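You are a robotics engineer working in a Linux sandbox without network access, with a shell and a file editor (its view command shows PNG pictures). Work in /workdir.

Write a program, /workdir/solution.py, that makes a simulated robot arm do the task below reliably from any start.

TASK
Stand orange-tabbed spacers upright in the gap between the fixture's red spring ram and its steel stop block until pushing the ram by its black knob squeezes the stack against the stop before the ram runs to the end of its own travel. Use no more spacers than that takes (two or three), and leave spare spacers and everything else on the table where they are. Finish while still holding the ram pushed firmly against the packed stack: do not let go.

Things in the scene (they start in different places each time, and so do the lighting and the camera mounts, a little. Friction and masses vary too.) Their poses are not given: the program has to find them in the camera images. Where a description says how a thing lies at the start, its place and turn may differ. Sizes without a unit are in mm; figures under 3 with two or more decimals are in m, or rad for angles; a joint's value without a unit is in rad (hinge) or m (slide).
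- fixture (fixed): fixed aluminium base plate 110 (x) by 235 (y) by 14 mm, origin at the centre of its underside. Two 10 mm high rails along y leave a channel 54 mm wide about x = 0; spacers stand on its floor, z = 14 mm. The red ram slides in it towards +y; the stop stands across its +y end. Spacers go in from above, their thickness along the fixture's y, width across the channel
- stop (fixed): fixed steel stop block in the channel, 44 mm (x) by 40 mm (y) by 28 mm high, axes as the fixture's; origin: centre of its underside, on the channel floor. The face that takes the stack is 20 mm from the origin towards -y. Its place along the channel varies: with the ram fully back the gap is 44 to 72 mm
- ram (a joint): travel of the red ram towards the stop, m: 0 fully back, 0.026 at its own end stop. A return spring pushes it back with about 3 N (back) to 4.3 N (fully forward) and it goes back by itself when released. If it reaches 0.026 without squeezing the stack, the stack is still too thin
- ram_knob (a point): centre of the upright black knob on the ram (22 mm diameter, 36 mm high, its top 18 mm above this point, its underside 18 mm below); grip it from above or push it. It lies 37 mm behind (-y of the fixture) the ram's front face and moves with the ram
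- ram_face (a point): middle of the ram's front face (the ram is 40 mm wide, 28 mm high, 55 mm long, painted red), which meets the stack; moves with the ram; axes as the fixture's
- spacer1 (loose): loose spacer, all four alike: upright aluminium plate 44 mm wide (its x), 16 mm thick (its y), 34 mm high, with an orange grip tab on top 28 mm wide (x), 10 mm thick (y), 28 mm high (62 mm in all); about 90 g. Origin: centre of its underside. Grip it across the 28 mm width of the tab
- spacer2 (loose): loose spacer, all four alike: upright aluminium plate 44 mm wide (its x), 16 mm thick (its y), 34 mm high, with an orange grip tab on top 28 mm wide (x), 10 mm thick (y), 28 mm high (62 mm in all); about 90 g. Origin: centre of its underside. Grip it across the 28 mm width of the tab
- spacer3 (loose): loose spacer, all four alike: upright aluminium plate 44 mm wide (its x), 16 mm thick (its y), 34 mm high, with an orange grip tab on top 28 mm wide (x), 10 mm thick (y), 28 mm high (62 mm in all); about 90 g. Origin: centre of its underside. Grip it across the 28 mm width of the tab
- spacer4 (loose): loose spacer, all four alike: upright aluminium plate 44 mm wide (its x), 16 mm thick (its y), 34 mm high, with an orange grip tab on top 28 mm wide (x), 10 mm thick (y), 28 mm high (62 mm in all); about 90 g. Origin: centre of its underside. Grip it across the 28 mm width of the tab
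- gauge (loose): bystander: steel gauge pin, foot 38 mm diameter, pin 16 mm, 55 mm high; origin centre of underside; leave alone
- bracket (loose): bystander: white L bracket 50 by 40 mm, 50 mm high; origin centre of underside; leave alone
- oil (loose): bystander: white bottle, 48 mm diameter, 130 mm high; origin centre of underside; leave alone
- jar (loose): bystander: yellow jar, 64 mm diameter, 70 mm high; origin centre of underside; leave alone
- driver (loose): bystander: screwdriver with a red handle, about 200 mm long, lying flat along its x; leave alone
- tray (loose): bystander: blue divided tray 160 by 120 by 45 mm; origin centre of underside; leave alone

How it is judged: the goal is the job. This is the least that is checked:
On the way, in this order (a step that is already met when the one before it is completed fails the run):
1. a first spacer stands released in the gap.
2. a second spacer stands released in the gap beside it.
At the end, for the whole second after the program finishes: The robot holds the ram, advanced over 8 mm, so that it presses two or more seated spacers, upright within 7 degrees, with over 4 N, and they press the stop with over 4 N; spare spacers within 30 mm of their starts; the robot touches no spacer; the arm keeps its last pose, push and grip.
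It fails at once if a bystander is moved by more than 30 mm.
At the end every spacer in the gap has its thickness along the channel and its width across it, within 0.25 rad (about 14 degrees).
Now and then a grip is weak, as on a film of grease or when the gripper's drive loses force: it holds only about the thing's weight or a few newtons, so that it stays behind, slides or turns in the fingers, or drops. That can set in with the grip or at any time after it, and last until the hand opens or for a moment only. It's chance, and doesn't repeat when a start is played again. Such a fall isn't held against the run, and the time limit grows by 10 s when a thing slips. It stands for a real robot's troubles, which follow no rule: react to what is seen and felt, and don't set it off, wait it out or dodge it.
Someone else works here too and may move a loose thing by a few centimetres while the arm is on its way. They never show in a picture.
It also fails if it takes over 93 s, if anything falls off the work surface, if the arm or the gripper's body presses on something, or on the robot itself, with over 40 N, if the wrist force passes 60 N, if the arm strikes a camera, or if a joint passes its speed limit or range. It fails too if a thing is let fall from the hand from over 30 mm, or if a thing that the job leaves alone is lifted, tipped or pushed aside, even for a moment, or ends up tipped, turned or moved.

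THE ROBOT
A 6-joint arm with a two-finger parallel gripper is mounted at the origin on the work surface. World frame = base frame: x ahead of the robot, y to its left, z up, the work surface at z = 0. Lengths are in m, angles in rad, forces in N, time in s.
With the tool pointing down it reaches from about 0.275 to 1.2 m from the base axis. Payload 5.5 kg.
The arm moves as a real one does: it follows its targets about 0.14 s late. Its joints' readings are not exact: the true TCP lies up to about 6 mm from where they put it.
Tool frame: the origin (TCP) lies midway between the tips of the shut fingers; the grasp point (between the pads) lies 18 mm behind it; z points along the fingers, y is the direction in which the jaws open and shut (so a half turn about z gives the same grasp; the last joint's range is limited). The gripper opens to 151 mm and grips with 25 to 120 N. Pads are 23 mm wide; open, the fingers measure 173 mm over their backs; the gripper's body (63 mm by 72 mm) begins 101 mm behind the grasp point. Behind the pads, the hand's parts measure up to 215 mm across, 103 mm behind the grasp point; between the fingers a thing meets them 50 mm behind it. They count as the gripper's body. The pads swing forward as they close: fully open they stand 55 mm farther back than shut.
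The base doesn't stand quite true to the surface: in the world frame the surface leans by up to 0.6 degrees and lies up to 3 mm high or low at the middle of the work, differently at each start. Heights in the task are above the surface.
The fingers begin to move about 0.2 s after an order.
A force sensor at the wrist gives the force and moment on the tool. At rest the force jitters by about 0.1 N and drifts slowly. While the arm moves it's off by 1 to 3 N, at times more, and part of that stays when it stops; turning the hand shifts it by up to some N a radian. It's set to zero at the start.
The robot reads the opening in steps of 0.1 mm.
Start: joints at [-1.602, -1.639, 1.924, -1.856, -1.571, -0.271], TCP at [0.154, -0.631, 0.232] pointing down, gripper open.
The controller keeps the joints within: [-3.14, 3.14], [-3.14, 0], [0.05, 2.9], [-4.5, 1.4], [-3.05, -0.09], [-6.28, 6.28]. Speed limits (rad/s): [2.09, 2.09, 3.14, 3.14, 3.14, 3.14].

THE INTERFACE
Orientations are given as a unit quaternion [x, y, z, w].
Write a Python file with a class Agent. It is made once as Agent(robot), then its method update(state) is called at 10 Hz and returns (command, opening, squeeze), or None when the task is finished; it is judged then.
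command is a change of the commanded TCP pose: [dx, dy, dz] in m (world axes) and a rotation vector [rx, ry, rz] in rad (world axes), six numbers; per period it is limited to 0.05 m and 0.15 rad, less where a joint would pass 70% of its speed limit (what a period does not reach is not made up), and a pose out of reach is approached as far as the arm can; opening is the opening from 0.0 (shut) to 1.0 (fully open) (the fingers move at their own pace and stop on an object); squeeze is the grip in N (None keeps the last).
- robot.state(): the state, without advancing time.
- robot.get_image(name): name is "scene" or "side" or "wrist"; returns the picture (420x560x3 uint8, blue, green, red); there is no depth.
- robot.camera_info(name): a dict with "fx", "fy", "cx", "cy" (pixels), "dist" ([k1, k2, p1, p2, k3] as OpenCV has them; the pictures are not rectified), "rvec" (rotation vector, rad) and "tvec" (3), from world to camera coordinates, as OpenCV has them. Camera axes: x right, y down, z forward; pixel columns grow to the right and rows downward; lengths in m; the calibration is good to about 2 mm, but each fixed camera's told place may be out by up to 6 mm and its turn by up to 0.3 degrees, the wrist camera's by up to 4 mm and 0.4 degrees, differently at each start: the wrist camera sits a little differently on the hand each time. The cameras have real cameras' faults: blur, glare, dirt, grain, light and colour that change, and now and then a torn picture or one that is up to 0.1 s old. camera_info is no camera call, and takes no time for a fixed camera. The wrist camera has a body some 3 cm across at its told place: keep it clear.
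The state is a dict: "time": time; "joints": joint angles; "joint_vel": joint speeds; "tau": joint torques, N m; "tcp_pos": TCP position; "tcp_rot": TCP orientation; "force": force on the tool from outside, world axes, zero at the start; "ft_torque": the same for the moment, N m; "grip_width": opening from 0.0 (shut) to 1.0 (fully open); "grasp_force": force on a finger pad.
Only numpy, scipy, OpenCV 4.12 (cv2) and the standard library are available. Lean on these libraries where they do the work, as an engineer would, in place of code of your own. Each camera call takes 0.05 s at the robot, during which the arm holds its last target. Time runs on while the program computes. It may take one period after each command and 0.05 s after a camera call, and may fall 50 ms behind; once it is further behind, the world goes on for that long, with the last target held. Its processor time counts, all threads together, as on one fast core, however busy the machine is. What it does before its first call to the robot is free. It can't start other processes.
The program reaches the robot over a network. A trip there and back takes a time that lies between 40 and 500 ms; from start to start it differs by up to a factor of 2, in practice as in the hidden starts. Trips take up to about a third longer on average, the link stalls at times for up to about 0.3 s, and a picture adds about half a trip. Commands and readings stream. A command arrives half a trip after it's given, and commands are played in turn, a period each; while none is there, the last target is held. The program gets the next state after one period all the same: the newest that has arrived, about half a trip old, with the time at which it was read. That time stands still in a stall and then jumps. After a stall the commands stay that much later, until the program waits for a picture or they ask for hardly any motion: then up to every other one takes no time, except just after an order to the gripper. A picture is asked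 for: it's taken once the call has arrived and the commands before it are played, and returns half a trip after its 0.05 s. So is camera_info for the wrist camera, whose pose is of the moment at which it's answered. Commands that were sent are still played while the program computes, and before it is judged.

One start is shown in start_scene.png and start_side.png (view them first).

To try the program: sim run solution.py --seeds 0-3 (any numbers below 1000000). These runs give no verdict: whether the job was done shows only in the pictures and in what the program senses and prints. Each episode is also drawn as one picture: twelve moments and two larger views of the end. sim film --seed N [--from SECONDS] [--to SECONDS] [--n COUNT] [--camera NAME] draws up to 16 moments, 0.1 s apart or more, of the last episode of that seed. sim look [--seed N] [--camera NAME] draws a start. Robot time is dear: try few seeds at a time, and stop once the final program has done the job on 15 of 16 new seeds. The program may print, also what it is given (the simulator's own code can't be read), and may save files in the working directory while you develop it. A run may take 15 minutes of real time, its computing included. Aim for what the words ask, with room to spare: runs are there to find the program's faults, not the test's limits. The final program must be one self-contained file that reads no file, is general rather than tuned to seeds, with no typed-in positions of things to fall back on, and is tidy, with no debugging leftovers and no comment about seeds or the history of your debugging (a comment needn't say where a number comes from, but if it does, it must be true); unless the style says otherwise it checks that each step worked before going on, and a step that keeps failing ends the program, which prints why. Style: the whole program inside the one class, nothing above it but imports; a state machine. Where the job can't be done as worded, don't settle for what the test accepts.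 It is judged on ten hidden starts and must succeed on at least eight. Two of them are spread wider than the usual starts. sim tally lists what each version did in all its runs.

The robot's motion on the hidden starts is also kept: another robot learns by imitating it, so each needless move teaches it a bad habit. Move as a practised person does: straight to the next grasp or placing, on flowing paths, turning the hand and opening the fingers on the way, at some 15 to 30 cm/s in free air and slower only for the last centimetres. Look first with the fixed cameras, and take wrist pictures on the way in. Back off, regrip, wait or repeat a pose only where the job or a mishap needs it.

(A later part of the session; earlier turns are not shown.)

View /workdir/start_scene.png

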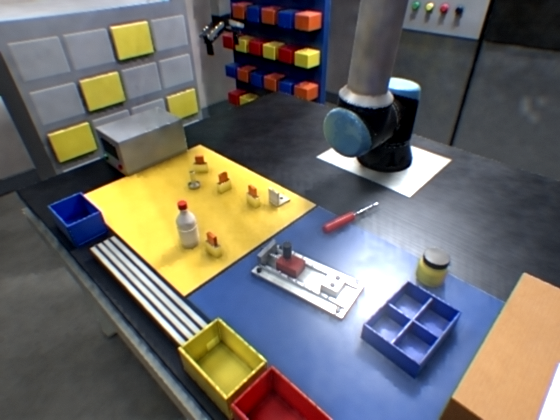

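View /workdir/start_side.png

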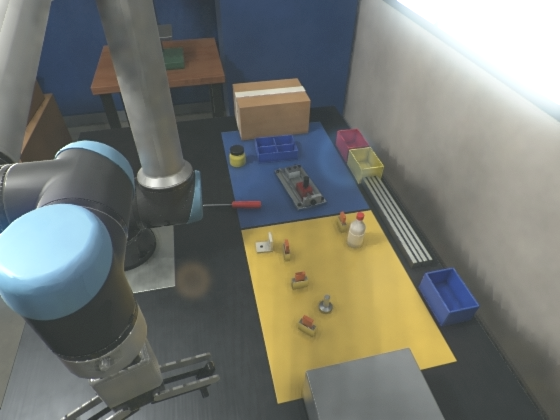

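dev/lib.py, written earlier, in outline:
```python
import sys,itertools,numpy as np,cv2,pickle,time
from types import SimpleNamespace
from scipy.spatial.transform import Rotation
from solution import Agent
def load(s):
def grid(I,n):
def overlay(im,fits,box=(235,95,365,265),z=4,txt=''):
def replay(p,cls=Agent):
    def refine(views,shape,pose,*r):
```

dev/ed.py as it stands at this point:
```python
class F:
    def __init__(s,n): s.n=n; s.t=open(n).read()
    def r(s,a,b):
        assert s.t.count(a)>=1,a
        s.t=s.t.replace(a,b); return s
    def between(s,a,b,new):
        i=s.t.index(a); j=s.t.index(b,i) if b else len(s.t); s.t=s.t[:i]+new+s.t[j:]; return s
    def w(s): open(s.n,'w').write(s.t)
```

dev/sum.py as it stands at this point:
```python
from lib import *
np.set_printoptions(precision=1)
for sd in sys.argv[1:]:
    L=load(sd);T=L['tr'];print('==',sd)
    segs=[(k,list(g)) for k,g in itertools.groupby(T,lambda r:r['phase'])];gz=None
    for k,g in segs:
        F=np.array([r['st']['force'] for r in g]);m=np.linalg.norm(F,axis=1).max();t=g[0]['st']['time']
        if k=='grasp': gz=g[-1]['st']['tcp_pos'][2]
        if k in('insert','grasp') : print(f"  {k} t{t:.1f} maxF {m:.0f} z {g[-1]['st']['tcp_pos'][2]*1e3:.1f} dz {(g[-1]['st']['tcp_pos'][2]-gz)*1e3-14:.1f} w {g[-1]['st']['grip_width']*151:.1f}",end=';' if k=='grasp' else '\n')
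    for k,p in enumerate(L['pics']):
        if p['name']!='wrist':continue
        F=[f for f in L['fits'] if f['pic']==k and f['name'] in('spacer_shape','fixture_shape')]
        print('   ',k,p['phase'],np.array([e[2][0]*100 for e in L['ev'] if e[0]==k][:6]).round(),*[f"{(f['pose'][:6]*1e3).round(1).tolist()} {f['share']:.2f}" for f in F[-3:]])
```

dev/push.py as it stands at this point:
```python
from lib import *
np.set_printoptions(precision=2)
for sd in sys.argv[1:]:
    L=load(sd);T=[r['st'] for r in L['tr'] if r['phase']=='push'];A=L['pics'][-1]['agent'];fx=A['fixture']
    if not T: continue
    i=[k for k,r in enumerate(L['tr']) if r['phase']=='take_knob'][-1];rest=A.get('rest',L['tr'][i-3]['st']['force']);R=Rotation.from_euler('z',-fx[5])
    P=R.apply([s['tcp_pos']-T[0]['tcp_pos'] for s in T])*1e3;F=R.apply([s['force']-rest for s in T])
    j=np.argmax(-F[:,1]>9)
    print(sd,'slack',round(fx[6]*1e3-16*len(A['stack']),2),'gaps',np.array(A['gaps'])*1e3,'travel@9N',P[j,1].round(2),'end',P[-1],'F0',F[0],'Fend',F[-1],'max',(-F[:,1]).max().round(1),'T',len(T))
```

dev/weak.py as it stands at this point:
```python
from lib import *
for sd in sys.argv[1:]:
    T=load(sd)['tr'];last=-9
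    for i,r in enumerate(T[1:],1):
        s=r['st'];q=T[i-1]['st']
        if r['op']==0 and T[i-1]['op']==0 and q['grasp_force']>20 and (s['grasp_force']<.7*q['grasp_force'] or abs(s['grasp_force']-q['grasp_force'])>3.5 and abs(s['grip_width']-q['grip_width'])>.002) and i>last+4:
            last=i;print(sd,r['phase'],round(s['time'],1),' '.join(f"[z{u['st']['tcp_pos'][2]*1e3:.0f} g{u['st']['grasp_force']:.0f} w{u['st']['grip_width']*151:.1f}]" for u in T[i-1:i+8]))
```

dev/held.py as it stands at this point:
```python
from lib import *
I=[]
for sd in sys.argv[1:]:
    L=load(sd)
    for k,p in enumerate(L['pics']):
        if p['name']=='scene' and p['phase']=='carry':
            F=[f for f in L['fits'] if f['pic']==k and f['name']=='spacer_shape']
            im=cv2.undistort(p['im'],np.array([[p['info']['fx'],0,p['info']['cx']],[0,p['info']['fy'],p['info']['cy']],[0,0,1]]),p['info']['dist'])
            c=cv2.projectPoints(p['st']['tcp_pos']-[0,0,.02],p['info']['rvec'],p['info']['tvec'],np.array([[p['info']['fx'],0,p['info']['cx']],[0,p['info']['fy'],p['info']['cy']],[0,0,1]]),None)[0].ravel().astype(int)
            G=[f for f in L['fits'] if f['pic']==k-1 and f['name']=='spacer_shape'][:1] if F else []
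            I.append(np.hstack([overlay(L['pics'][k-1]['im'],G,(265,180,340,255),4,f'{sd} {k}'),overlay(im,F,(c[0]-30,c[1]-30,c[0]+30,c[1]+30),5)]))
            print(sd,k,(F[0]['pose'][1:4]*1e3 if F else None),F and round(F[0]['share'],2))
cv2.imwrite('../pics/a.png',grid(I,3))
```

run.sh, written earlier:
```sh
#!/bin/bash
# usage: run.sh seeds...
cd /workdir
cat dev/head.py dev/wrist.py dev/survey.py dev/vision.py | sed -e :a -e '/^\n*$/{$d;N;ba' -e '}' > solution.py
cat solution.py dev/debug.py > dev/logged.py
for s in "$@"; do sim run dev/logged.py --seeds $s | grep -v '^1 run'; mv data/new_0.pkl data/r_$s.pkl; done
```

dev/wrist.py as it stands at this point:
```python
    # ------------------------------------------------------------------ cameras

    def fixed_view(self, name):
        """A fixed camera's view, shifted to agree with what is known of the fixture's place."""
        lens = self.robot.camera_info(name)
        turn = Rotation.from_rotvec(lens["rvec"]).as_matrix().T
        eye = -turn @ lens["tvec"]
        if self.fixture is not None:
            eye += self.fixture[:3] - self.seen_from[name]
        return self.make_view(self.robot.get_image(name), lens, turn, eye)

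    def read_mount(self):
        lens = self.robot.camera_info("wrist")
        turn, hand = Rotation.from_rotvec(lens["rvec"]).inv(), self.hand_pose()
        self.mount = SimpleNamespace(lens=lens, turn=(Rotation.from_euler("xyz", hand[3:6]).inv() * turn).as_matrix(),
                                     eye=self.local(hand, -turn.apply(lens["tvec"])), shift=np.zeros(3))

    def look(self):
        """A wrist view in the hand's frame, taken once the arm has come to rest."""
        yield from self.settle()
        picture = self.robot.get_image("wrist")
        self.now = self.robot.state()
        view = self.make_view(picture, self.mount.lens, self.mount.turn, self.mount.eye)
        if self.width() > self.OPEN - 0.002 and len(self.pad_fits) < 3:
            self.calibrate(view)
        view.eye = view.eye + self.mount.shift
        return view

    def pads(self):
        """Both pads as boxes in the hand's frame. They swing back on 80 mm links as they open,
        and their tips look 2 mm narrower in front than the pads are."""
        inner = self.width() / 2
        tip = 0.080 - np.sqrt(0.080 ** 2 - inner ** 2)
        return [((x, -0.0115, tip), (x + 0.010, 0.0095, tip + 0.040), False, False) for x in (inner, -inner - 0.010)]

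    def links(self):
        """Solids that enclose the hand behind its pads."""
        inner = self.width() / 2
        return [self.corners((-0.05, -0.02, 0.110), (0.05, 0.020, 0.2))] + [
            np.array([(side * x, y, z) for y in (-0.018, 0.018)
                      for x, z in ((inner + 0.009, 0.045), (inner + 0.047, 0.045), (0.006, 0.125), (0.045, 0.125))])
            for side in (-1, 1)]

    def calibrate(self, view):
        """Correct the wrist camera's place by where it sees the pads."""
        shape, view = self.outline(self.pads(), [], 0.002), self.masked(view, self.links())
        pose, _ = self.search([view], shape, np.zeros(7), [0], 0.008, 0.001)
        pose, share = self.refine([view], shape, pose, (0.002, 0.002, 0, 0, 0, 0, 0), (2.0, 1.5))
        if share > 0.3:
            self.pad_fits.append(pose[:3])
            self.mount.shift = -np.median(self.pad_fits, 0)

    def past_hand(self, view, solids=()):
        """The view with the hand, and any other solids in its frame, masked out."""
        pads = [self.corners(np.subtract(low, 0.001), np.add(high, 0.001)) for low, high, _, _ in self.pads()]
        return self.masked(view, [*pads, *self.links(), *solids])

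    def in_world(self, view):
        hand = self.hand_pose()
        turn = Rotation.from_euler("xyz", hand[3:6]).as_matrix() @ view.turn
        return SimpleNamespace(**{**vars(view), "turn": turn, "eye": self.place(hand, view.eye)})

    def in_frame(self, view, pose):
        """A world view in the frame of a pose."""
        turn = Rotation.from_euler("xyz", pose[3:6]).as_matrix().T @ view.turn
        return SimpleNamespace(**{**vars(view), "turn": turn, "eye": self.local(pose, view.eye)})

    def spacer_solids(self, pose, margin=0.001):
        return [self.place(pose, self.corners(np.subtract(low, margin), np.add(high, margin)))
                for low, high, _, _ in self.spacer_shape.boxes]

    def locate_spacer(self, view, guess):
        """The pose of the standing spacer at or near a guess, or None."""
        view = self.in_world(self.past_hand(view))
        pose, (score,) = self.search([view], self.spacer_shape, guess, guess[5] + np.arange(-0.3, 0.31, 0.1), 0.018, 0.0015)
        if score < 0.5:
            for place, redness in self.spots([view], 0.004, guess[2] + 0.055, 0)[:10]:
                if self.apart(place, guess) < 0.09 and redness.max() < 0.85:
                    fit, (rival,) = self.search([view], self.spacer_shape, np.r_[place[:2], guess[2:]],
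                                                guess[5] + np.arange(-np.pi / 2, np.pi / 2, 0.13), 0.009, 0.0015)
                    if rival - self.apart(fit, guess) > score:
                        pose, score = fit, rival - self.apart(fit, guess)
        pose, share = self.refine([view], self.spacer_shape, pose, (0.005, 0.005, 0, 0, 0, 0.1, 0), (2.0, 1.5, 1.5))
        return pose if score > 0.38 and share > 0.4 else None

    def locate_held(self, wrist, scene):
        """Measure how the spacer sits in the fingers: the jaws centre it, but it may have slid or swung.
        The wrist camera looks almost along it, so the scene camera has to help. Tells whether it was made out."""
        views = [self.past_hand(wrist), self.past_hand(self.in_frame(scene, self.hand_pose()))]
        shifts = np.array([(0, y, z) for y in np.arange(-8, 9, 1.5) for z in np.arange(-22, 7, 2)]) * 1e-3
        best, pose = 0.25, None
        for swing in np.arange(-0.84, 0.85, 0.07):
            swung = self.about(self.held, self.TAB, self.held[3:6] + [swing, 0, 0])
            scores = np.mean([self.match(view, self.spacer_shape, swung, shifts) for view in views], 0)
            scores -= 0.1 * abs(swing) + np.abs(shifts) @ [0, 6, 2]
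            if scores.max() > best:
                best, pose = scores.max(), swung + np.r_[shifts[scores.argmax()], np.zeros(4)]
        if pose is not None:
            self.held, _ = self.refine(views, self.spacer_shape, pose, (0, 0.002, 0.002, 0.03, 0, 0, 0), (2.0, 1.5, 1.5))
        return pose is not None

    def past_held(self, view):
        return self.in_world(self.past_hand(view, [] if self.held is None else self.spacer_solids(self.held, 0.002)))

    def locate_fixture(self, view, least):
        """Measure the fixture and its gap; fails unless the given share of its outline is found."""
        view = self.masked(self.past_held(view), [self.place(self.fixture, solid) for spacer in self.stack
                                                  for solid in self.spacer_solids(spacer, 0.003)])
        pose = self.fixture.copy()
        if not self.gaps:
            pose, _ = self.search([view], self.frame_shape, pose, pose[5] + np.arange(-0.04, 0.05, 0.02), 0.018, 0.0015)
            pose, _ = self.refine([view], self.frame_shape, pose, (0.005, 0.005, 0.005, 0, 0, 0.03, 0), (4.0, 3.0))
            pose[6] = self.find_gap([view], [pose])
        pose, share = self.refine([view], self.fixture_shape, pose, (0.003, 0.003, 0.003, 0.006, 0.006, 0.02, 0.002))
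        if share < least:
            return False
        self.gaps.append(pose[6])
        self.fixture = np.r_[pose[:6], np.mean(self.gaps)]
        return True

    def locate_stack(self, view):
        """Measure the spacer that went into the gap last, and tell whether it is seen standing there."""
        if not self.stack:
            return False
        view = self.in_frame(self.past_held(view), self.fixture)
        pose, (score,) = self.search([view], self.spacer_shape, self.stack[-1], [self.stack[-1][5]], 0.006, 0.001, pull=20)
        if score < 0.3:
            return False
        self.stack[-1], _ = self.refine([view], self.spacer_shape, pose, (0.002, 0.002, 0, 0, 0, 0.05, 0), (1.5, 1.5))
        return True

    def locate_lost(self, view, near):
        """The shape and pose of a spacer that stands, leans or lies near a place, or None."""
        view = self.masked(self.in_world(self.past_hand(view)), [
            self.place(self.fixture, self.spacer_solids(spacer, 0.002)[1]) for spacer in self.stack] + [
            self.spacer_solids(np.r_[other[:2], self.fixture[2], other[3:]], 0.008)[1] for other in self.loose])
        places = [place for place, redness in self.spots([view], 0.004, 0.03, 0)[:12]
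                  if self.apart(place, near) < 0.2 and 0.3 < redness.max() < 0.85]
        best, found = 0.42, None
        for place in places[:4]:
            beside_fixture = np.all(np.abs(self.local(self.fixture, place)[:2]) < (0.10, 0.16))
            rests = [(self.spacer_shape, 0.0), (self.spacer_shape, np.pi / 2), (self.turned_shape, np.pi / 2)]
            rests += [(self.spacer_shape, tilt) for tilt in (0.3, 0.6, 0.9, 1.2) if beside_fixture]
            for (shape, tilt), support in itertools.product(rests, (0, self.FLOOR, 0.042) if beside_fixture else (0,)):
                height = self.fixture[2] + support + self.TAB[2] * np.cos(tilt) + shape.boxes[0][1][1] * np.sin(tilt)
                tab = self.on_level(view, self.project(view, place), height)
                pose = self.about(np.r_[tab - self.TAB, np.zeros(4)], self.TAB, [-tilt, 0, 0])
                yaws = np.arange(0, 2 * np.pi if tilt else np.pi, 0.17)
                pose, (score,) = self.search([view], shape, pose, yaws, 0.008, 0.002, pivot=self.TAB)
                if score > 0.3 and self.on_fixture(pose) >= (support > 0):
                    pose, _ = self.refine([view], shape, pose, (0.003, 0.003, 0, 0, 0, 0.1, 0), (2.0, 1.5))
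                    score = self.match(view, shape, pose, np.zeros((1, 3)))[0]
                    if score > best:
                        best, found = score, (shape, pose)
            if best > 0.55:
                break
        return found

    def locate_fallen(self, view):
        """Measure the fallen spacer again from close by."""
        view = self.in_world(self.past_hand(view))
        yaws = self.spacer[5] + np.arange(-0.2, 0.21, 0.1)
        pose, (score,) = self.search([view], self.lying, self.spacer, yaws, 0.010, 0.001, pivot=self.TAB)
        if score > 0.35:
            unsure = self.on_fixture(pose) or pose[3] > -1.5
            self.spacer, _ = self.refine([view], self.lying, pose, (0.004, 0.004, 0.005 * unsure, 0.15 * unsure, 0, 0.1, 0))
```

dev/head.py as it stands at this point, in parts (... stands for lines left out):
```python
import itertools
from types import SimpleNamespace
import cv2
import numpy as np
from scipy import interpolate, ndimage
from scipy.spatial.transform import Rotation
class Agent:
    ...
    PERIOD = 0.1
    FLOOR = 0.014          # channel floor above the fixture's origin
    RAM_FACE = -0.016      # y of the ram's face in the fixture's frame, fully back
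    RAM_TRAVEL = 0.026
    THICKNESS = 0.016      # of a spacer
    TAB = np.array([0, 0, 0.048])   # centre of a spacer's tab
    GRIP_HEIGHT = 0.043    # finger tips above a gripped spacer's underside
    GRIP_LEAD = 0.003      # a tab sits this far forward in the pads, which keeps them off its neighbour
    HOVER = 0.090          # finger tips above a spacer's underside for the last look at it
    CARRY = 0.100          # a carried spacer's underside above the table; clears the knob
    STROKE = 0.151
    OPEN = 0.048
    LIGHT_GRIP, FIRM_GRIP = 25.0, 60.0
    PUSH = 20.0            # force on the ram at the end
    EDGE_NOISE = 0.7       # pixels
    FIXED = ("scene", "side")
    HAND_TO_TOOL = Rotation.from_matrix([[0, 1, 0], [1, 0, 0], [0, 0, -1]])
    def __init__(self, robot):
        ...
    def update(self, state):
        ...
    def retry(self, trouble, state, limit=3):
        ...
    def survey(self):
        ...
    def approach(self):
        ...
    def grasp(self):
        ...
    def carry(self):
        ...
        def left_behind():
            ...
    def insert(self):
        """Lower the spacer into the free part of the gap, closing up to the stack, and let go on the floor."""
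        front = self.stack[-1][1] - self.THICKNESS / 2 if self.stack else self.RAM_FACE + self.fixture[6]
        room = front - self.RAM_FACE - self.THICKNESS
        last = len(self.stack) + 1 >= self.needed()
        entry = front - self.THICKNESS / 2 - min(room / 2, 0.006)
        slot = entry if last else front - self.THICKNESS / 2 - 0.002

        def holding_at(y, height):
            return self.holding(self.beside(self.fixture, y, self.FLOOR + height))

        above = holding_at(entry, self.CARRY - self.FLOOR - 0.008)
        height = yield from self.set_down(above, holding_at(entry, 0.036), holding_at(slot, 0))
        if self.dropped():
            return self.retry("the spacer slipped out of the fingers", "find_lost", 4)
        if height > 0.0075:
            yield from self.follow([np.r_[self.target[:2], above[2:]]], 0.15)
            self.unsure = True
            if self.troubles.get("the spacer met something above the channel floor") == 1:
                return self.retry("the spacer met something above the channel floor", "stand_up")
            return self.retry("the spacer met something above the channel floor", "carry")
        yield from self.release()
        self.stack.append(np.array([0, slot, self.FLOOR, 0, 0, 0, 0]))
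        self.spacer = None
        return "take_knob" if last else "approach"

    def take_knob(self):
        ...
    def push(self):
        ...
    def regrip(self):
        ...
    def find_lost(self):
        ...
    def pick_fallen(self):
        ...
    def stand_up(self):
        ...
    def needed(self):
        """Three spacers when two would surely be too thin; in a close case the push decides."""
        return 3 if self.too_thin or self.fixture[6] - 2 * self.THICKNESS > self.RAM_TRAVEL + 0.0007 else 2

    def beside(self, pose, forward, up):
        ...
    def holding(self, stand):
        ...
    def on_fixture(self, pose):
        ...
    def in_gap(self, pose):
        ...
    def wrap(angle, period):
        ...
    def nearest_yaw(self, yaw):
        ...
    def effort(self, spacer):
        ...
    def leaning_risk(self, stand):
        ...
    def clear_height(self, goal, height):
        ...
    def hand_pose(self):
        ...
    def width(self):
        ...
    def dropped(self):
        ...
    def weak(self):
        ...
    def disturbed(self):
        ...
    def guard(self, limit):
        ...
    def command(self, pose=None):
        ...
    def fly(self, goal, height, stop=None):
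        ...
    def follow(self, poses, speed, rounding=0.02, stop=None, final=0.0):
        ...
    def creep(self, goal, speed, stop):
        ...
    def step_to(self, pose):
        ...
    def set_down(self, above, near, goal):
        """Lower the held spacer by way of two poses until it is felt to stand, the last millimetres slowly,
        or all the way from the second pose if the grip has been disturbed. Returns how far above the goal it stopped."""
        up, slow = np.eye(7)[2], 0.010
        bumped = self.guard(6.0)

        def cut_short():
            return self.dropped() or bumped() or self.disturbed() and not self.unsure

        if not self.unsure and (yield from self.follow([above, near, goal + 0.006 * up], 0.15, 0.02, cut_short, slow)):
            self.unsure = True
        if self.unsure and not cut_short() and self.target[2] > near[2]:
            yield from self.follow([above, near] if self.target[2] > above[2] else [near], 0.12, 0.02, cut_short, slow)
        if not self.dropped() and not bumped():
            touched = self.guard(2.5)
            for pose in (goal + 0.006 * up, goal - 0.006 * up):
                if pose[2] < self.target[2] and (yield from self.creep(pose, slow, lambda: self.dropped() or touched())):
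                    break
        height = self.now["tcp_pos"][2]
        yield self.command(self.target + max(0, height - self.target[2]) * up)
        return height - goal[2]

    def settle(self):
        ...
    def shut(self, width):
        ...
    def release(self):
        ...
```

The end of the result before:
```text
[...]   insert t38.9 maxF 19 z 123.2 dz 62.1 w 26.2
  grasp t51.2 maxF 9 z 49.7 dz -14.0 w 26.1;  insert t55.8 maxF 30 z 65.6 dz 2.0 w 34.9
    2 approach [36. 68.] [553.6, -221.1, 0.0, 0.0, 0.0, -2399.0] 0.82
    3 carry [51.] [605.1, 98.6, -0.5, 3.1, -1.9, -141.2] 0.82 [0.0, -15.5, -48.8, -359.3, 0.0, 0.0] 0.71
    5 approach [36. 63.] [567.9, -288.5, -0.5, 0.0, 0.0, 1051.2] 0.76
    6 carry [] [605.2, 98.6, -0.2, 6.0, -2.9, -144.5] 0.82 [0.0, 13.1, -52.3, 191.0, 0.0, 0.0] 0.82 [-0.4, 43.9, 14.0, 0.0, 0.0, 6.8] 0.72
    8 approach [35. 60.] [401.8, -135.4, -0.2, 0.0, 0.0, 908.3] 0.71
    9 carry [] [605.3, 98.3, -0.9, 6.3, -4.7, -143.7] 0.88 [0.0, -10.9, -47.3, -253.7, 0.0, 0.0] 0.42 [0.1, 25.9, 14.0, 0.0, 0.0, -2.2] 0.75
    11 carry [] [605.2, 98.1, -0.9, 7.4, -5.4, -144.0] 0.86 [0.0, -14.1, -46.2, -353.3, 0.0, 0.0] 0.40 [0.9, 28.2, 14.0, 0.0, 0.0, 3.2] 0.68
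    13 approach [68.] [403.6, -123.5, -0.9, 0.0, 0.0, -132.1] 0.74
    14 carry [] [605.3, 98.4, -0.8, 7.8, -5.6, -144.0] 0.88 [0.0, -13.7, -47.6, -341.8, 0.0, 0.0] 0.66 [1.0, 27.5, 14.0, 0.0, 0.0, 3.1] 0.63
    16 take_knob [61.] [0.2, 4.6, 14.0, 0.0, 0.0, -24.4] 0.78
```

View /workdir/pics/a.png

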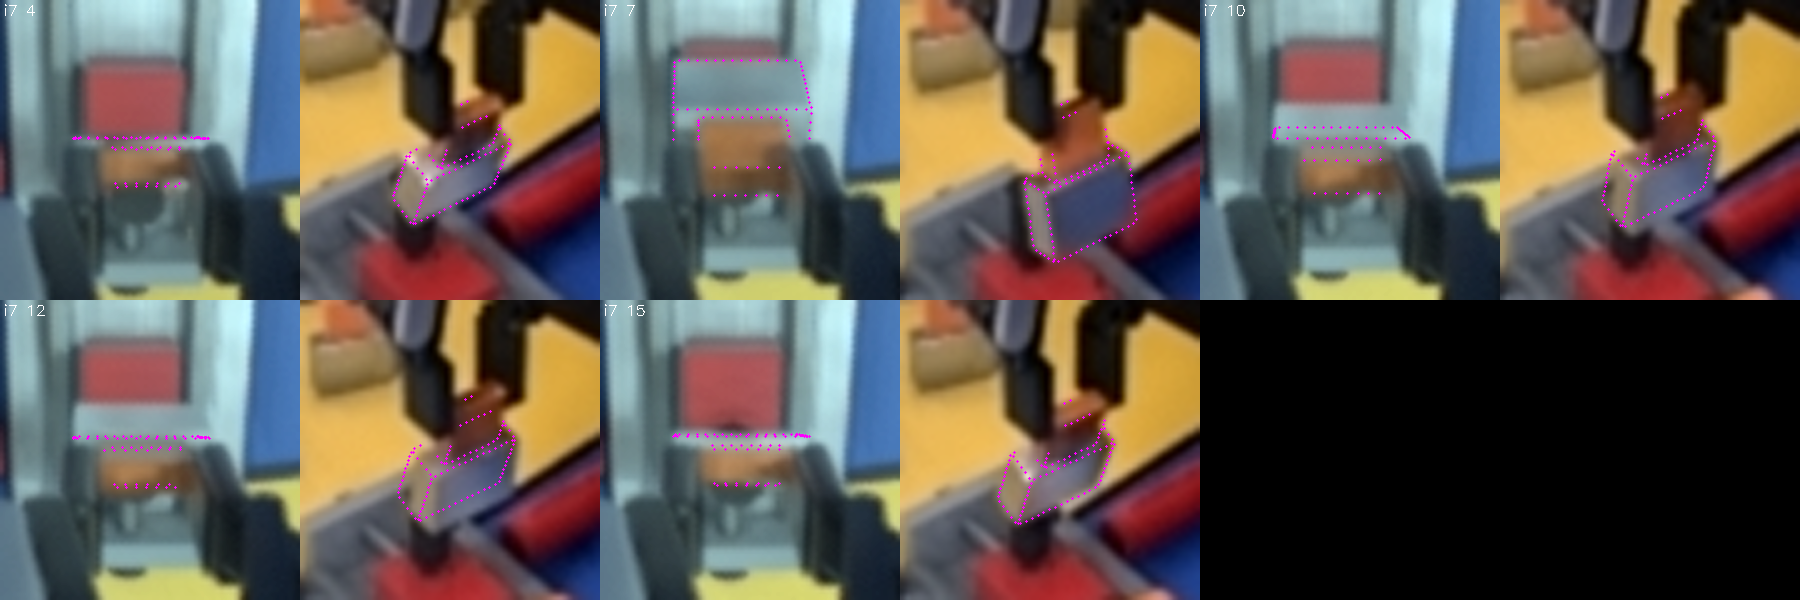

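```bash
cd /workdir/dev; cat > h.py <<'E'
from lib import *
def views(L,k):
    p=L['pics'][k];a,w=replay(dict(p,im=L['pics'][k-1]['im']));w.eye=w.eye+a.mount.shift
    a.robot=SimpleNamespace(camera_info=lambda n:p['info'],get_image=lambda n:p['im'])
    return a,w,a.fixed_view('scene')
if __name__=='__main__':
  L=load('i7')
  for k in (4,7,10,15):
    a,w,sc=views(L,k);V=[a.past_hand(w),a.past_hand(a.in_frame(sc,a.hand_pose()))]
    shifts = np.array([(0, y, z) for y in np.arange(-8, 9, 1.5) for z in np.arange(-22, 7, 2)]) * 1e-3
    print(k)
    for sw in np.arange(-.49,.5,.07):
        q=a.about(a.held,a.TAB,[sw,0,0]);S=np.array([a.match(x,a.spacer_shape,q,shifts) for x in V]);j=S.sum(0).argmax()
        q[:3]+=shifts[j];r,sh=a.refine(V,a.spacer_shape,q,(0,.002,.002,.03,0,0,0),(2,1.5,1.5))
        m=[a.edge_misses(x,a.spacer_shape,r,1.5) for x in V]
        e=[(np.sum(l*f*np.exp(-(mi/.6)**2)*st**2/(st**2+1))/np.sum(l*f),np.sum(l*f)) for mi,_,st,l,f in m]
        print('  %.2f'%sw,S[:,j].round(2).tolist(),r[1:4]*1e3,round(sh,2),np.round(e,2).tolist())
E
python3 h.py
```

```text
4
  -0.49 [0.53, 0.36] [ -22.7  -54.2 -433.2] 0.48 [[0.42, 34.55], [0.27, 78.57]]
  -0.42 [0.63, 0.42] [ -17.5  -50.2 -382.3] 0.74 [[0.39, 26.49], [0.5, 76.21]]
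  -0.35 [0.67, 0.4] [ -15.5  -49.1 -359.2] 0.71 [[0.49, 40.72], [0.51, 74.74]]
  -0.28 [0.5, 0.35] [ -15.4  -49.2 -351.3] 0.71 [[0.46, 40.71], [0.51, 75.09]]
  -0.21 [0.31, 0.37] [ -14.9  -48.9 -215.2] 0.6 [[0.39, 34.73], [0.41, 63.65]]
  -0.14 [0.29, 0.32] [ -10.3  -51.6 -118. ] 0.43 [[0.13, 41.68], [0.36, 72.89]]
  -0.07 [0.28, 0.27] [ -7.4 -51.2 -81.6] 0.43 [[0.18, 43.07], [0.27, 77.34]]
  0.00 [0.27, 0.26] [ -4.6 -54.6  24.8] 0.41 [[0.2, 45.11], [0.29, 85.19]]
  0.07 [0.27, 0.25] [ -2.1 -53.1  72.8] 0.41 [[0.22, 45.85], [0.27, 83.4]]
  0.14 [0.23, 0.22] [  0.5 -52.  118. ] 0.39 [[0.17, 47.41], [0.21, 82.35]]
  0.21 [0.21, 0.2] [  4.7 -51.6 194.9] 0.33 [[0.14, 48.74], [0.21, 85.08]]
  0.28 [0.26, 0.19] [  8.2 -44.5 273.5] 0.35 [[0.17, 49.52], [0.22, 63.48]]
  0.35 [0.27, 0.18] [ 12.5 -42.7 348.2] 0.34 [[0.2, 51.37], [0.17, 62.65]]
  0.42 [0.27, 0.18] [ 14.5 -41.8 394.1] 0.3 [[0.25, 52.21], [0.15, 62.24]]
  0.49 [0.25, 0.18] [ 19.5 -41.9 509.9] 0.38 [[0.31, 56.52], [0.2, 71.32]]
7
  -0.49 [0.43, 0.42] [ -19.8  -59.8 -508. ] 0.46 [[0.36, 50.74], [0.25, 94.34]]
  -0.42 [0.48, 0.4] [ -15.9  -59.4 -448.3] 0.43 [[0.42, 58.44], [0.23, 97.93]]
  -0.35 [0.44, 0.41] [  -8.1  -49.9 -379.7] 0.45 [[0.26, 46.1], [0.29, 88.41]]
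  -0.28 [0.47, 0.45] [  -4.2  -49.9 -317.9] 0.57 [[0.39, 67.58], [0.29, 89.43]]
  -0.21 [0.5, 0.49] [  -6.3  -56.2 -217.7] 0.46 [[0.31, 54.95], [0.27, 96.43]]
  -0.14 [0.49, 0.54] [   1.2  -52.9 -141.3] 0.53 [[0.37, 60.19], [0.33, 94.55]]
  -0.07 [0.54, 0.56] [  3.6 -52.6 -79.7] 0.55 [[0.34, 61.25], [0.34, 94.22]]
  0.00 [0.62, 0.56] [  6.8 -54.   23.6] 0.53 [[0.29, 63.2], [0.36, 96.97]]
  0.07 [0.66, 0.59] [ 10.6 -52.5 130. ] 0.66 [[0.35, 64.16], [0.52, 97.71]]
  0.14 [0.7, 0.6] [ 12.5 -52.6 181.4] 0.76 [[0.43, 66.09], [0.53, 98.41]]
  0.21 [0.69, 0.57] [ 13.4 -52.5 203.5] 0.79 [[0.56, 68.07], [0.49, 98.72]]
  0.28 [0.62, 0.52] [ 13.3 -54.8 220.7] 0.68 [[0.56, 68.49], [0.39, 100.83]]
  0.35 [0.52, 0.51] [ 16.5 -56.2 302.3] 0.59 [[0.34, 70.17], [0.38, 98.73]]
  0.42 [0.49, 0.52] [ 17.8 -51.6 417. ] 0.55 [[0.35, 67.91], [0.43, 90.28]]
  0.49 [0.51, 0.55] [ 20.2 -52.8 494. ] 0.51 [[0.35, 69.27], [0.35, 91.05]]
10
  -0.49 [0.6, 0.39] [ -28.5  -55.9 -507.2] 0.27 [[0.15, 34.62], [0.19, 80.07]]
  -0.42 [0.65, 0.4] [ -25.3  -56.9 -403.7] 0.3 [[0.26, 28.29], [0.18, 83.36]]
  -0.35 [0.71, 0.39] [ -16.5  -51.3 -310.1] 0.33 [[0.34, 37.08], [0.15, 80.53]]
  -0.28 [0.68, 0.43] [ -12.8  -53.7 -237.7] 0.43 [[0.33, 42.45], [0.21, 85.83]]
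  -0.21 [0.53, 0.48] [  -7.   -49.9 -173. ] 0.53 [[0.22, 44.77], [0.41, 82.98]]
  -0.14 [0.48, 0.48] [  -3.1  -47.7 -125.5] 0.65 [[0.36, 51.24], [0.46, 82.0]]
  -0.07 [0.36, 0.46] [ -1.8 -47.4 -44.3] 0.65 [[0.33, 45.87], [0.42, 75.2]]
  0.00 [0.38, 0.46] [ -2.2 -49.3 -10. ] 0.56 [[0.46, 45.88], [0.38, 80.38]]
  0.07 [0.37, 0.43] [ -1.9 -49.3  12.8] 0.55 [[0.42, 46.32], [0.36, 79.76]]
  0.14 [0.29, 0.41] [  1.6 -51.3 118.4] 0.52 [[0.26, 48.26], [0.34, 83.93]]
  0.21 [0.24, 0.38] [  4.3 -50.9 185. ] 0.44 [[0.22, 49.47], [0.3, 82.85]]
  0.28 [0.2, 0.36] [  8.3 -51.1 306. ] 0.42 [[0.24, 51.75], [0.29, 85.97]]
  0.35 [0.21, 0.33] [ 10.9 -49.3 351.1] 0.45 [[0.21, 52.53], [0.3, 81.8]]
  0.42 [0.2, 0.34] [ 14.1 -47.6 419.4] 0.45 [[0.17, 55.08], [0.29, 78.76]]
  0.49 [0.2, 0.33] [ 16.6 -46.3 500.4] 0.41 [[0.19, 55.28], [0.28, 79.63]]
15
  -0.49 [0.61, 0.46] [ -23.2  -49.8 -469.3] 0.44 [[0.43, 40.84], [0.23, 75.54]]
  -0.42 [0.68, 0.55] [ -16.7  -48.5 -381.2] 0.66 [[0.5, 33.61], [0.43, 77.08]]
  -0.35 [0.82, 0.47] [ -14.2  -48.7 -340.2] 0.66 [[0.49, 40.7], [0.43, 79.59]]
  -0.28 [0.64, 0.48] [ -13.7  -48.5 -331.4] 0.65 [[0.51, 40.88], [0.42, 79.08]]
  -0.21 [0.44, 0.45] [ -14.9  -52.1 -209.7] 0.51 [[0.44, 35.19], [0.28, 77.41]]
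  -0.14 [0.39, 0.43] [ -12.3  -52.2 -140.9] 0.54 [[0.3, 40.64], [0.37, 76.89]]
  -0.07 [0.33, 0.39] [ -10.3  -52.2 -108.2] 0.5 [[0.23, 41.81], [0.35, 77.55]]
  0.00 [0.34, 0.35] [ -3.2 -50.2 -14. ] 0.4 [[0.2, 44.96], [0.24, 80.3]]
  0.07 [0.31, 0.32] [  2.2 -46.7  46.1] 0.42 [[0.24, 47.39], [0.27, 80.49]]
  0.14 [0.29, 0.31] [  2.6 -47.3 134.7] 0.33 [[0.19, 46.18], [0.25, 75.17]]
  0.21 [0.29, 0.28] [  6.  -44.3 205. ] 0.39 [[0.22, 47.37], [0.29, 65.6]]
  0.28 [0.29, 0.25] [  7.3 -45.8 253.5] 0.34 [[0.17, 49.8], [0.2, 71.86]]
  0.35 [0.26, 0.26] [ 12.7 -47.3 357.3] 0.36 [[0.19, 53.02], [0.24, 81.96]]
  0.42 [0.32, 0.21] [ 15.4 -44.9 411.3] 0.34 [[0.19, 54.84], [0.22, 80.06]]
  0.49 [0.32, 0.21] [ 15.9 -42.4 515.5] 0.32 [[0.23, 54.19], [0.17, 64.33]]
```

```bash
cd /workdir/dev; python3 - <<'E'
from ed import F
f=F('wrist.py')
f.between('        best, pose = 0.25, None','    def past_held','''        best, pose = 0.45, None
        for swing in sorted(0.07 * np.arange(-11, 12), key=abs):
            swung = self.about(self.held, self.TAB, self.held[3:6] + [swing, 0, 0])
            scores = np.mean([self.match(view, self.spacer_shape, swung, shifts) for view in views], 0)
            scores -= np.abs(shifts) @ [0, 6, 2]
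            swung[:3] += shifts[scores.argmax()]
            fit, share = self.refine(views, self.spacer_shape, swung, (0, 0.002, 0.002, 0.03, 0, 0, 0), (2.0, 1.5, 1.5))
            merit = 0.75 * share + 0.25 * scores.max() - 0.08 * abs(swing)
            if merit > best:
                best, pose = merit, fit
            if not swing and best > 0.52 and not self.disturbed() and not self.unsure:
                break
        if pose is not None:
            self.held = pose
        return pose is not None

''').w()
E
./run.sh 20 21 22 23; python3 sum.py 20 21 22 23; python3 push.py 20 21 22 23; python3 weak.py 20 21 22 23; python3 held.py 20 21 22 23 >/dev/null
```

View /workdir/pics/a.png

```text
seed 20: ran (25.53 s, 1.09 s of it while the program computed)
  peaks (forces smoothed over 0.04 s; joint_speed as a share of its limit): {'wrist_N': 21.47, 'joint_speed': 0.35}; upsets: ['spacer1 was moved 26 mm at 3.4 s']
  printed:
    Done: 2 spacers squeezed, ram at 19.7 mm, pushed with 20 N.
    END 24.2 gaps [51.2 51.1] n 2 F [ -2.4 -21.9   1.2]
seed 20 drawn, picture: /workdir/pics/film_31_20.png
seed 21: ran (35.2 s, 1.61 s of it while the program computed)
  peaks (forces smoothed over 0.04 s; joint_speed as a share of its limit): {'wrist_N': 25.49, 'joint_speed': 0.4}
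  printed:
    Done: 3 spacers squeezed, ram at 24.0 mm, pushed with 23 N.
    END 33.8 gaps [71.2 70.9 71.2] n 3 F [ -5.  -22.6   1.3]
seed 21 drawn, picture: /workdir/pics/film_32_21.png
seed 22: ran (27.17 s, 1.02 s of it while the program computed)
  peaks (forces smoothed over 0.04 s; joint_speed as a share of its limit): {'wrist_N': 22.37, 'joint_speed': 0.34}
  printed:
    Done: 2 spacers squeezed, ram at 17.7 mm, pushed with 21 N.
    END 25.8 gaps [49.6 49.2] n 2 F [  0.6 -21.4   1.3]
seed 22 drawn, picture: /workdir/pics/film_33_22.png
seed 23: ran (38.1 s, 1.15 s of it while the program computed)
  peaks (forces smoothed over 0.04 s; joint_speed as a share of its limit): {'wrist_N': 31.63, 'joint_speed': 0.29}; upsets: ['spacer1 was moved 27 mm at 3.7 s']
  printed:
    Done: 3 spacers squeezed, ram at 20.4 mm, pushed with 23 N.
    END 36.7 gaps [67.5 67.5 67.4] n 3 F [ -7.2 -22.7   1.8]
seed 23 drawn, picture: /workdir/pics/film_34_23.png
== 20
  grasp t5.3 maxF 20 z 43.3 dz -14.0 w 26.5;  insert t9.4 maxF 17 z 56.2 dz -1.1 w 31.6
  grasp t14.2 maxF 13 z 41.1 dz -14.0 w 26.7;  insert t18.0 maxF 22 z 53.6 dz -1.5 w 33.0
    2 approach [37. 61.] [514.3, -42.3, 0.0, 0.0, 0.0, -1432.0] 0.72
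    3 carry [67.] [601.3, 152.2, -4.0, 1.8, 0.1, -216.9] 0.85 [0.0, 3.0, -43.4, -0.5, 0.0, 0.0] 0.59
    5 approach [32. 63.] [647.5, -69.1, -4.0, 0.0, 0.0, 411.4] 0.69
    6 carry [] [601.3, 152.0, -4.2, 3.3, -0.7, -218.8] 0.86 [0.0, 4.9, -40.7, 6.7, 0.0, 0.0] 0.69 [-0.2, 25.5, 14.0, 0.0, 0.0, 6.6] 0.74
    8 take_knob [71.] [-0.1, 2.9, 14.0, 0.0, 0.0, 5.9] 0.87
== 21
  grasp t5.0 maxF 20 z 43.3 dz -14.0 w 26.6;  insert t9.1 maxF 19 z 55.9 dz -1.4 w 30.3
  grasp t14.1 maxF 24 z 40.7 dz -14.0 w 27.2;  insert t17.9 maxF 27 z 52.9 dz -1.8 w 30.5
  grasp t23.2 maxF 20 z 40.9 dz -14.0 w 26.6;  insert t27.4 maxF 24 z 54.4 dz -0.4 w 30.4
    2 approach [33. 63.] [558.1, -181.5, 0.0, 0.0, 0.0, -1384.4] 0.72
    3 carry [68.] [558.5, 98.4, -4.6, 1.2, 2.5, -213.3] 0.93 [0.0, 2.1, -43.4, -16.6, 0.0, 0.0] 0.66
    5 approach [33. 63.] [490.4, -161.7, -4.6, 0.0, 0.0, 647.9] 0.67
    6 carry [] [558.6, 98.4, -4.8, 2.6, 4.1, -214.5] 0.93 [0.0, 4.9, -41.0, 13.8, 0.0, 0.0] 0.71 [0.2, 45.4, 14.0, 0.0, 0.0, -26.0] 0.72
    8 approach [29. 61.] [636.1, -218.4, -4.8, 0.0, 0.0, 1099.7] 0.70
    9 carry [] [558.5, 98.3, -4.8, 5.2, 4.9, -214.5] 0.89 [0.0, 5.1, -42.6, 17.8, 0.0, 0.0] 0.69 [0.2, 27.7, 14.0, 0.0, 0.0, -5.8] 0.71
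    11 take_knob [70.] [0.4, 5.8, 14.0, 0.0, 0.0, -3.6] 0.86
== 22
  grasp t5.4 maxF 3 z 43.3 dz -14.0 w 26.5;  insert t10.2 maxF 23 z 55.3 dz -2.0 w 34.1
  grasp t15.5 maxF 15 z 39.2 dz -14.0 w 26.7;  insert t19.8 maxF 22 z 52.7 dz -0.5 w 29.2
    2 approach [32. 66.] [375.7, -186.7, 0.0, 0.0, 0.0, 270.0] 0.77
    3 carry [62.] [491.3, 200.4, -7.8, 5.1, 0.3, -22.5] 0.82 [0.0, 1.2, -48.9, 3.1, 0.0, 0.0] 0.61
    5 approach [35. 64.] [536.4, -146.8, -7.8, 0.0, 0.0, -639.8] 0.79
    6 carry [] [491.2, 200.6, -7.8, 8.6, 0.8, -22.3] 0.85 [0.0, 2.7, -46.3, 3.0, 0.0, 0.0] 0.66 [0.1, 24.3, 14.0, 0.0, 0.0, -10.0] 0.74
    8 take_knob [70.] [0.2, 2.3, 14.0, 0.0, 0.0, -28.2] 0.72
== 23
  grasp t4.8 maxF 4 z 43.3 dz -14.0 w 26.6;  insert t8.6 maxF 33 z 55.6 dz -1.6 w 29.2
  grasp t14.0 maxF 4 z 45.2 dz -14.0 w 26.6;  insert t17.9 maxF 29 z 57.4 dz -1.7 w 30.3
  grasp t23.2 maxF 3 z 45.0 dz -14.0 w 26.6;  insert t27.6 maxF 24 z 62.9 dz 3.9 w 28.5
    2 approach [38. 71.] [455.8, -180.6, 0.0, 0.0, 0.0, -466.0] 0.79
    3 carry [64.] [480.6, 93.4, 3.8, -2.2, -3.2, -202.2] 0.86 [0.0, 4.2, -39.0, 8.9, 0.0, 0.0] 0.69
    5 approach [38. 69.] [550.8, -193.6, 3.8, 0.0, 0.0, -318.1] 0.70
    6 carry [] [480.7, 93.5, 3.4, -4.9, -5.4, -201.6] 0.87 [0.0, 3.4, -38.6, -11.5, 0.0, 0.0] 0.73 [0.2, 41.8, 14.0, 0.0, 0.0, -24.6] 0.69
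    8 approach [38. 37. 65. 33.] [638.3, -261.5, 3.4, 0.0, 0.0, -6.8] 0.75
    9 carry [] [0.0, -35.6, -41.4, -778.0, 0.0, 0.0] 0.46 [0.0, 36.5, -20.0, 737.9, 0.0, 0.0] 0.27 [0.2, 23.7, 14.0, 0.0, 0.0, -14.8] 0.70
    11 take_knob [45.] [0.7, 0.6, 14.0, 0.0, 0.0, -6.5] 0.84
20 slack 19.15 gaps [51.23 51.06] travel@9N 19.52 end [-0.08 19.72  0.08] F0 [ 1.44 -0.63  7.17] Fend [  1.78 -20.78   2.56] max 20.8 T 21
21 slack 23.09 gaps [71.17 70.86 71.23] travel@9N 23.77 end [-0.13 23.99  0.04] F0 [-1.96  0.14  9.54] Fend [ -0.56 -22.75   2.47] max 22.8 T 21
22 slack 17.38 gaps [49.57 49.2 ] travel@9N 17.53 end [-0.06 17.75  0.13] F0 [-1.2   0.13  9.08] Fend [  0.25 -21.25   2.19] max 21.3 T 18
23 slack 19.46 gaps [67.52 67.5  67.37] travel@9N 20.19 end [-0.16 20.43  0.13] F0 [-4.86  0.55 12.31] Fend [ -1.32 -23.03   2.06] max 23.0 T 20
23 carry 26.6 [z145 g26 w26.6] [z145 g21 w26.9] [z145 g30 w25.9] [z145 g30 w25.9] [z145 g30 w25.9] [z145 g30 w25.9] [z145 g30 w25.9] [z145 g30 w25.9] [z145 g30 w25.9]
```

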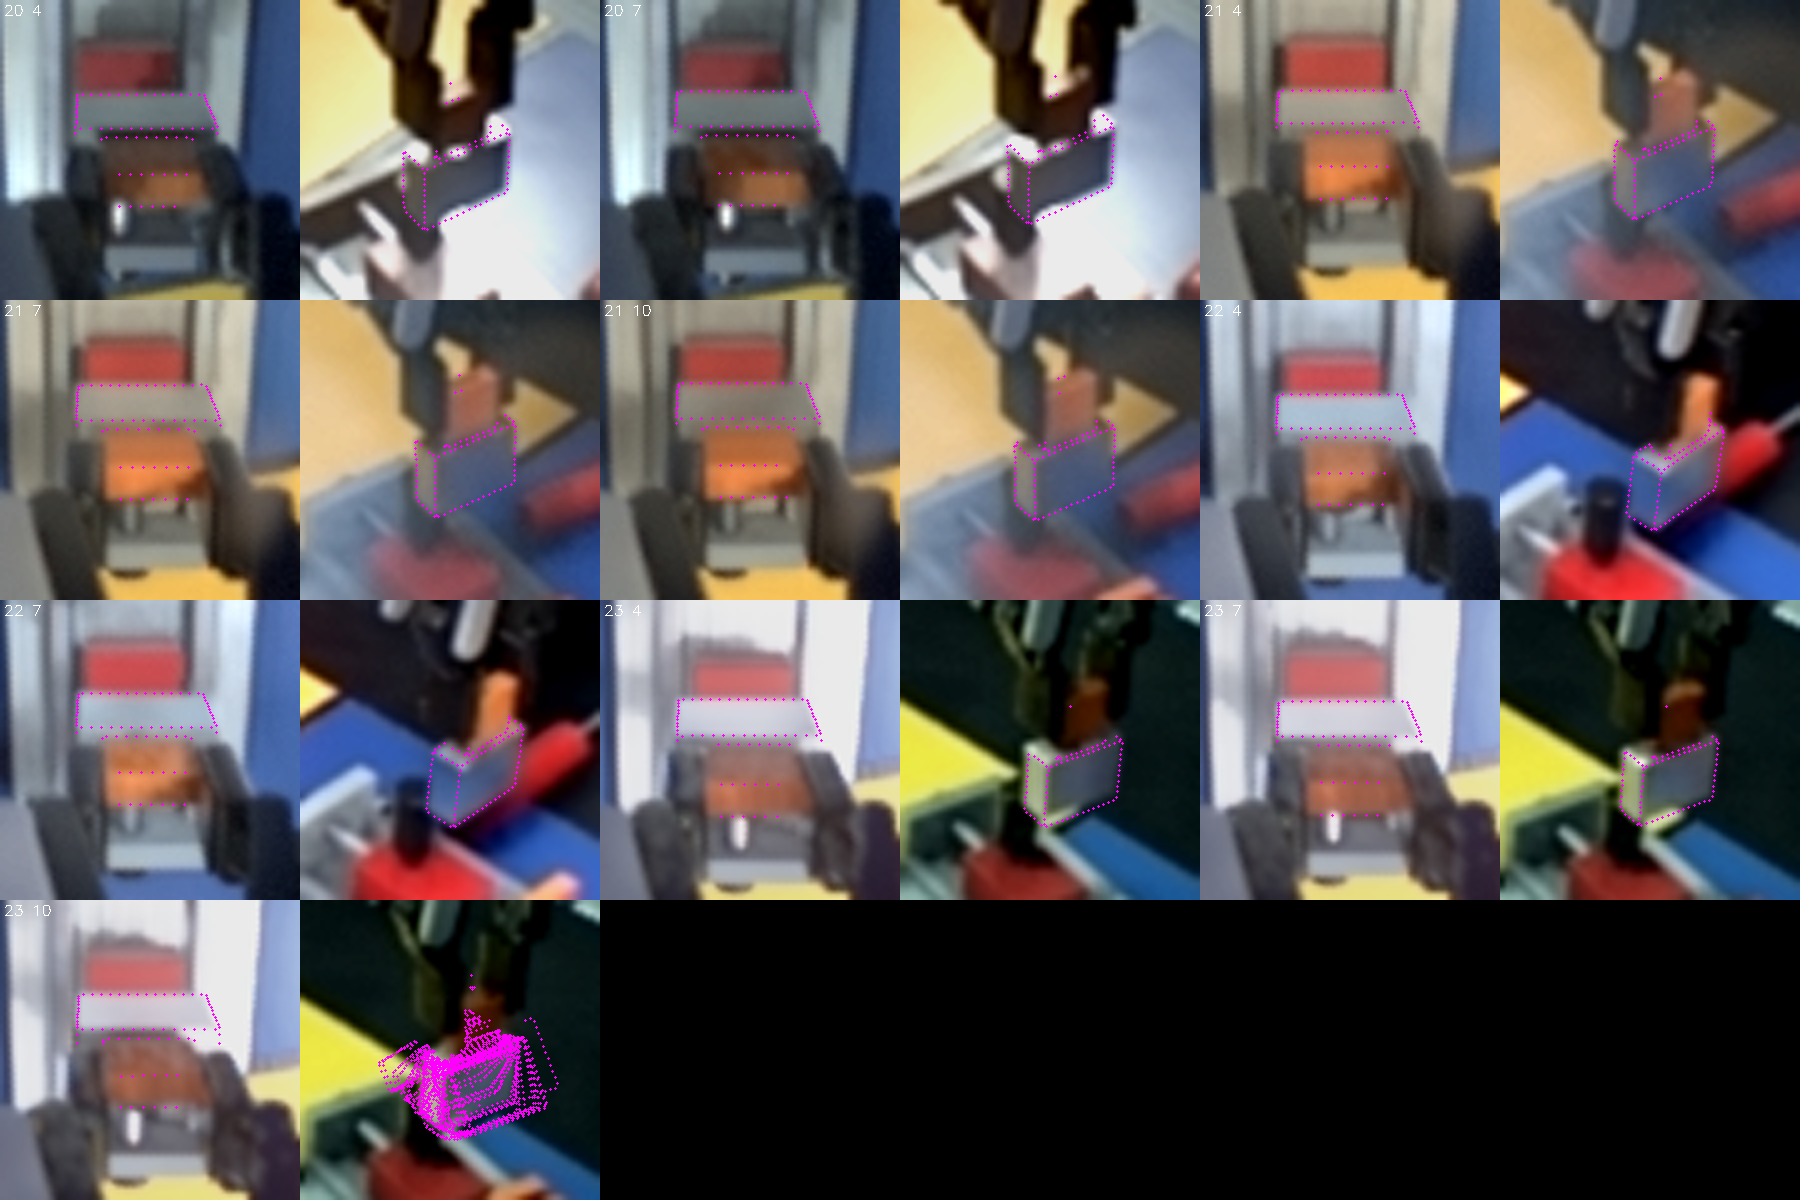

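```bash
cd /workdir/dev; sed -i 's/self.RAM_TRAVEL + 0.0007 else 2/self.RAM_TRAVEL + 0.0002 else 2/; s/goal + 0.006 \* up/goal + 0.008 * up/g; s/if height > 0.0075/if height > 0.008/' head.py; ./run.sh
cat > drop.sh <<'E'
#!/bin/bash
# drop.sh seed which_carry periods thin
cd /workdir; cat dev/logged.py - > dev/inj.py <<X
class Agent(Agent):
    carries=0;tick=0
    def needed(s): return (3 if s.too_thin else 2) if $4 else super().needed()
    def carry(s):
        s.carries+=1;s.tick=0
        return (yield from super().carry())
    def command(s,pose=None):
        c,o,q=super().command(pose);s.tick+=1
        if s.carries==$2 and $3<=s.tick<$3+2 and s.held is not None: o=0.24
        return c,o,q
    def locate_lost(s,*a):
        r=super().locate_lost(*a);print('lost',r and (r[0] is s.turned_shape,r[1]*1e3));return r
X
sim run dev/inj.py --seeds $1; mv data/new_0.pkl data/r_d$1.pkl
E
chmod +x drop.sh; ./drop.sh 6 1 9 1; python3 push.py d6
```

```text
seed 6: ran (46.5 s, 0.56 s of it while the program computed)
  peaks (forces smoothed over 0.04 s; joint_speed as a share of its limit): {'wrist_N': 40.39, 'joint_speed': 0.4}
  printed:
    6.5 s: the grip is weak; next: regrip.
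    30.1 s: the ram ran to its end, so the stack is too thin; next: approach.
    Done: 3 spacers squeezed, ram at 14.3 mm, pushed with 20 N.
    END 45.1 gaps [60.9 61.  61.5] n 3 F [  1.  -21.    1.1]
seed 6 drawn, picture: /workdir/pics/film_35_6.png
1 run
d6 slack 13.15 gaps [60.91 61.04 61.5 ] travel@9N 26.39 end [ 0.19 14.21  0.26] F0 [9.08 0.83 3.18] Fend [  2.67 -19.81   2.11] max 19.8 T 52
```

```bash
cd /workdir/dev; ./drop.sh 22 1 12 0; ./drop.sh 20 2 14 0; python3 weak.py d22 d20
```

```text
seed 22: stopped at 13.52 s: the arm or the gripper's body pressed on something with over 40 N (13.52 s, 0.82 s of it while the program computed)
  peaks (forces smoothed over 0.04 s; joint_speed as a share of its limit): {'wrist_N': 55.63, 'joint_speed': 0.69}
  printed:
    8.6 s: the spacer slipped out of the fingers; next: find_lost.
    lost (True, array([  367.1,   -58.1,    21.6, -1570.8,     0. ,  1460.4,     0. ]))
seed 22 drawn, picture: /workdir/pics/film_36_22.png
1 run
seed 20: stopped at 25.48 s: the force at the wrist passed 60 N (25.48 s, 1.44 s of it while the program computed)
  peaks (forces smoothed over 0.04 s; joint_speed as a share of its limit): {'wrist_N': 64.51, 'joint_speed': 0.35}; upsets: ['spacer1 was moved 26 mm at 3.3 s']
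  printed:
    17.8 s: the spacer slipped out of the fingers; next: find_lost.
    lost (True, array([  587.8,   147.8,    31.5, -1570.8,     0. ,  2893.3,     0. ]))
seed 20 drawn, picture: /workdir/pics/film_37_20.png
1 run
d22 carry 8.3 [z191 g25 w26.5] [z194 g0 w32.8] [z195 g0 w36.2] [z195 g0 w31.2] [z195 g0 w13.9] [z195 g0 w0.4] [z195 g0 w0.0] [z194 g0 w6.3] [z192 g0 w21.0]
d20 carry 17.5 [z195 g26 w26.6] [z195 g0 w30.4] [z194 g0 w36.2] [z191 g0 w32.4] [z182 g0 w16.6] [z170 g0 w0.6] [z161 g0 w0.0] [z157 g0 w5.1] [z154 g0 w19.7]
```

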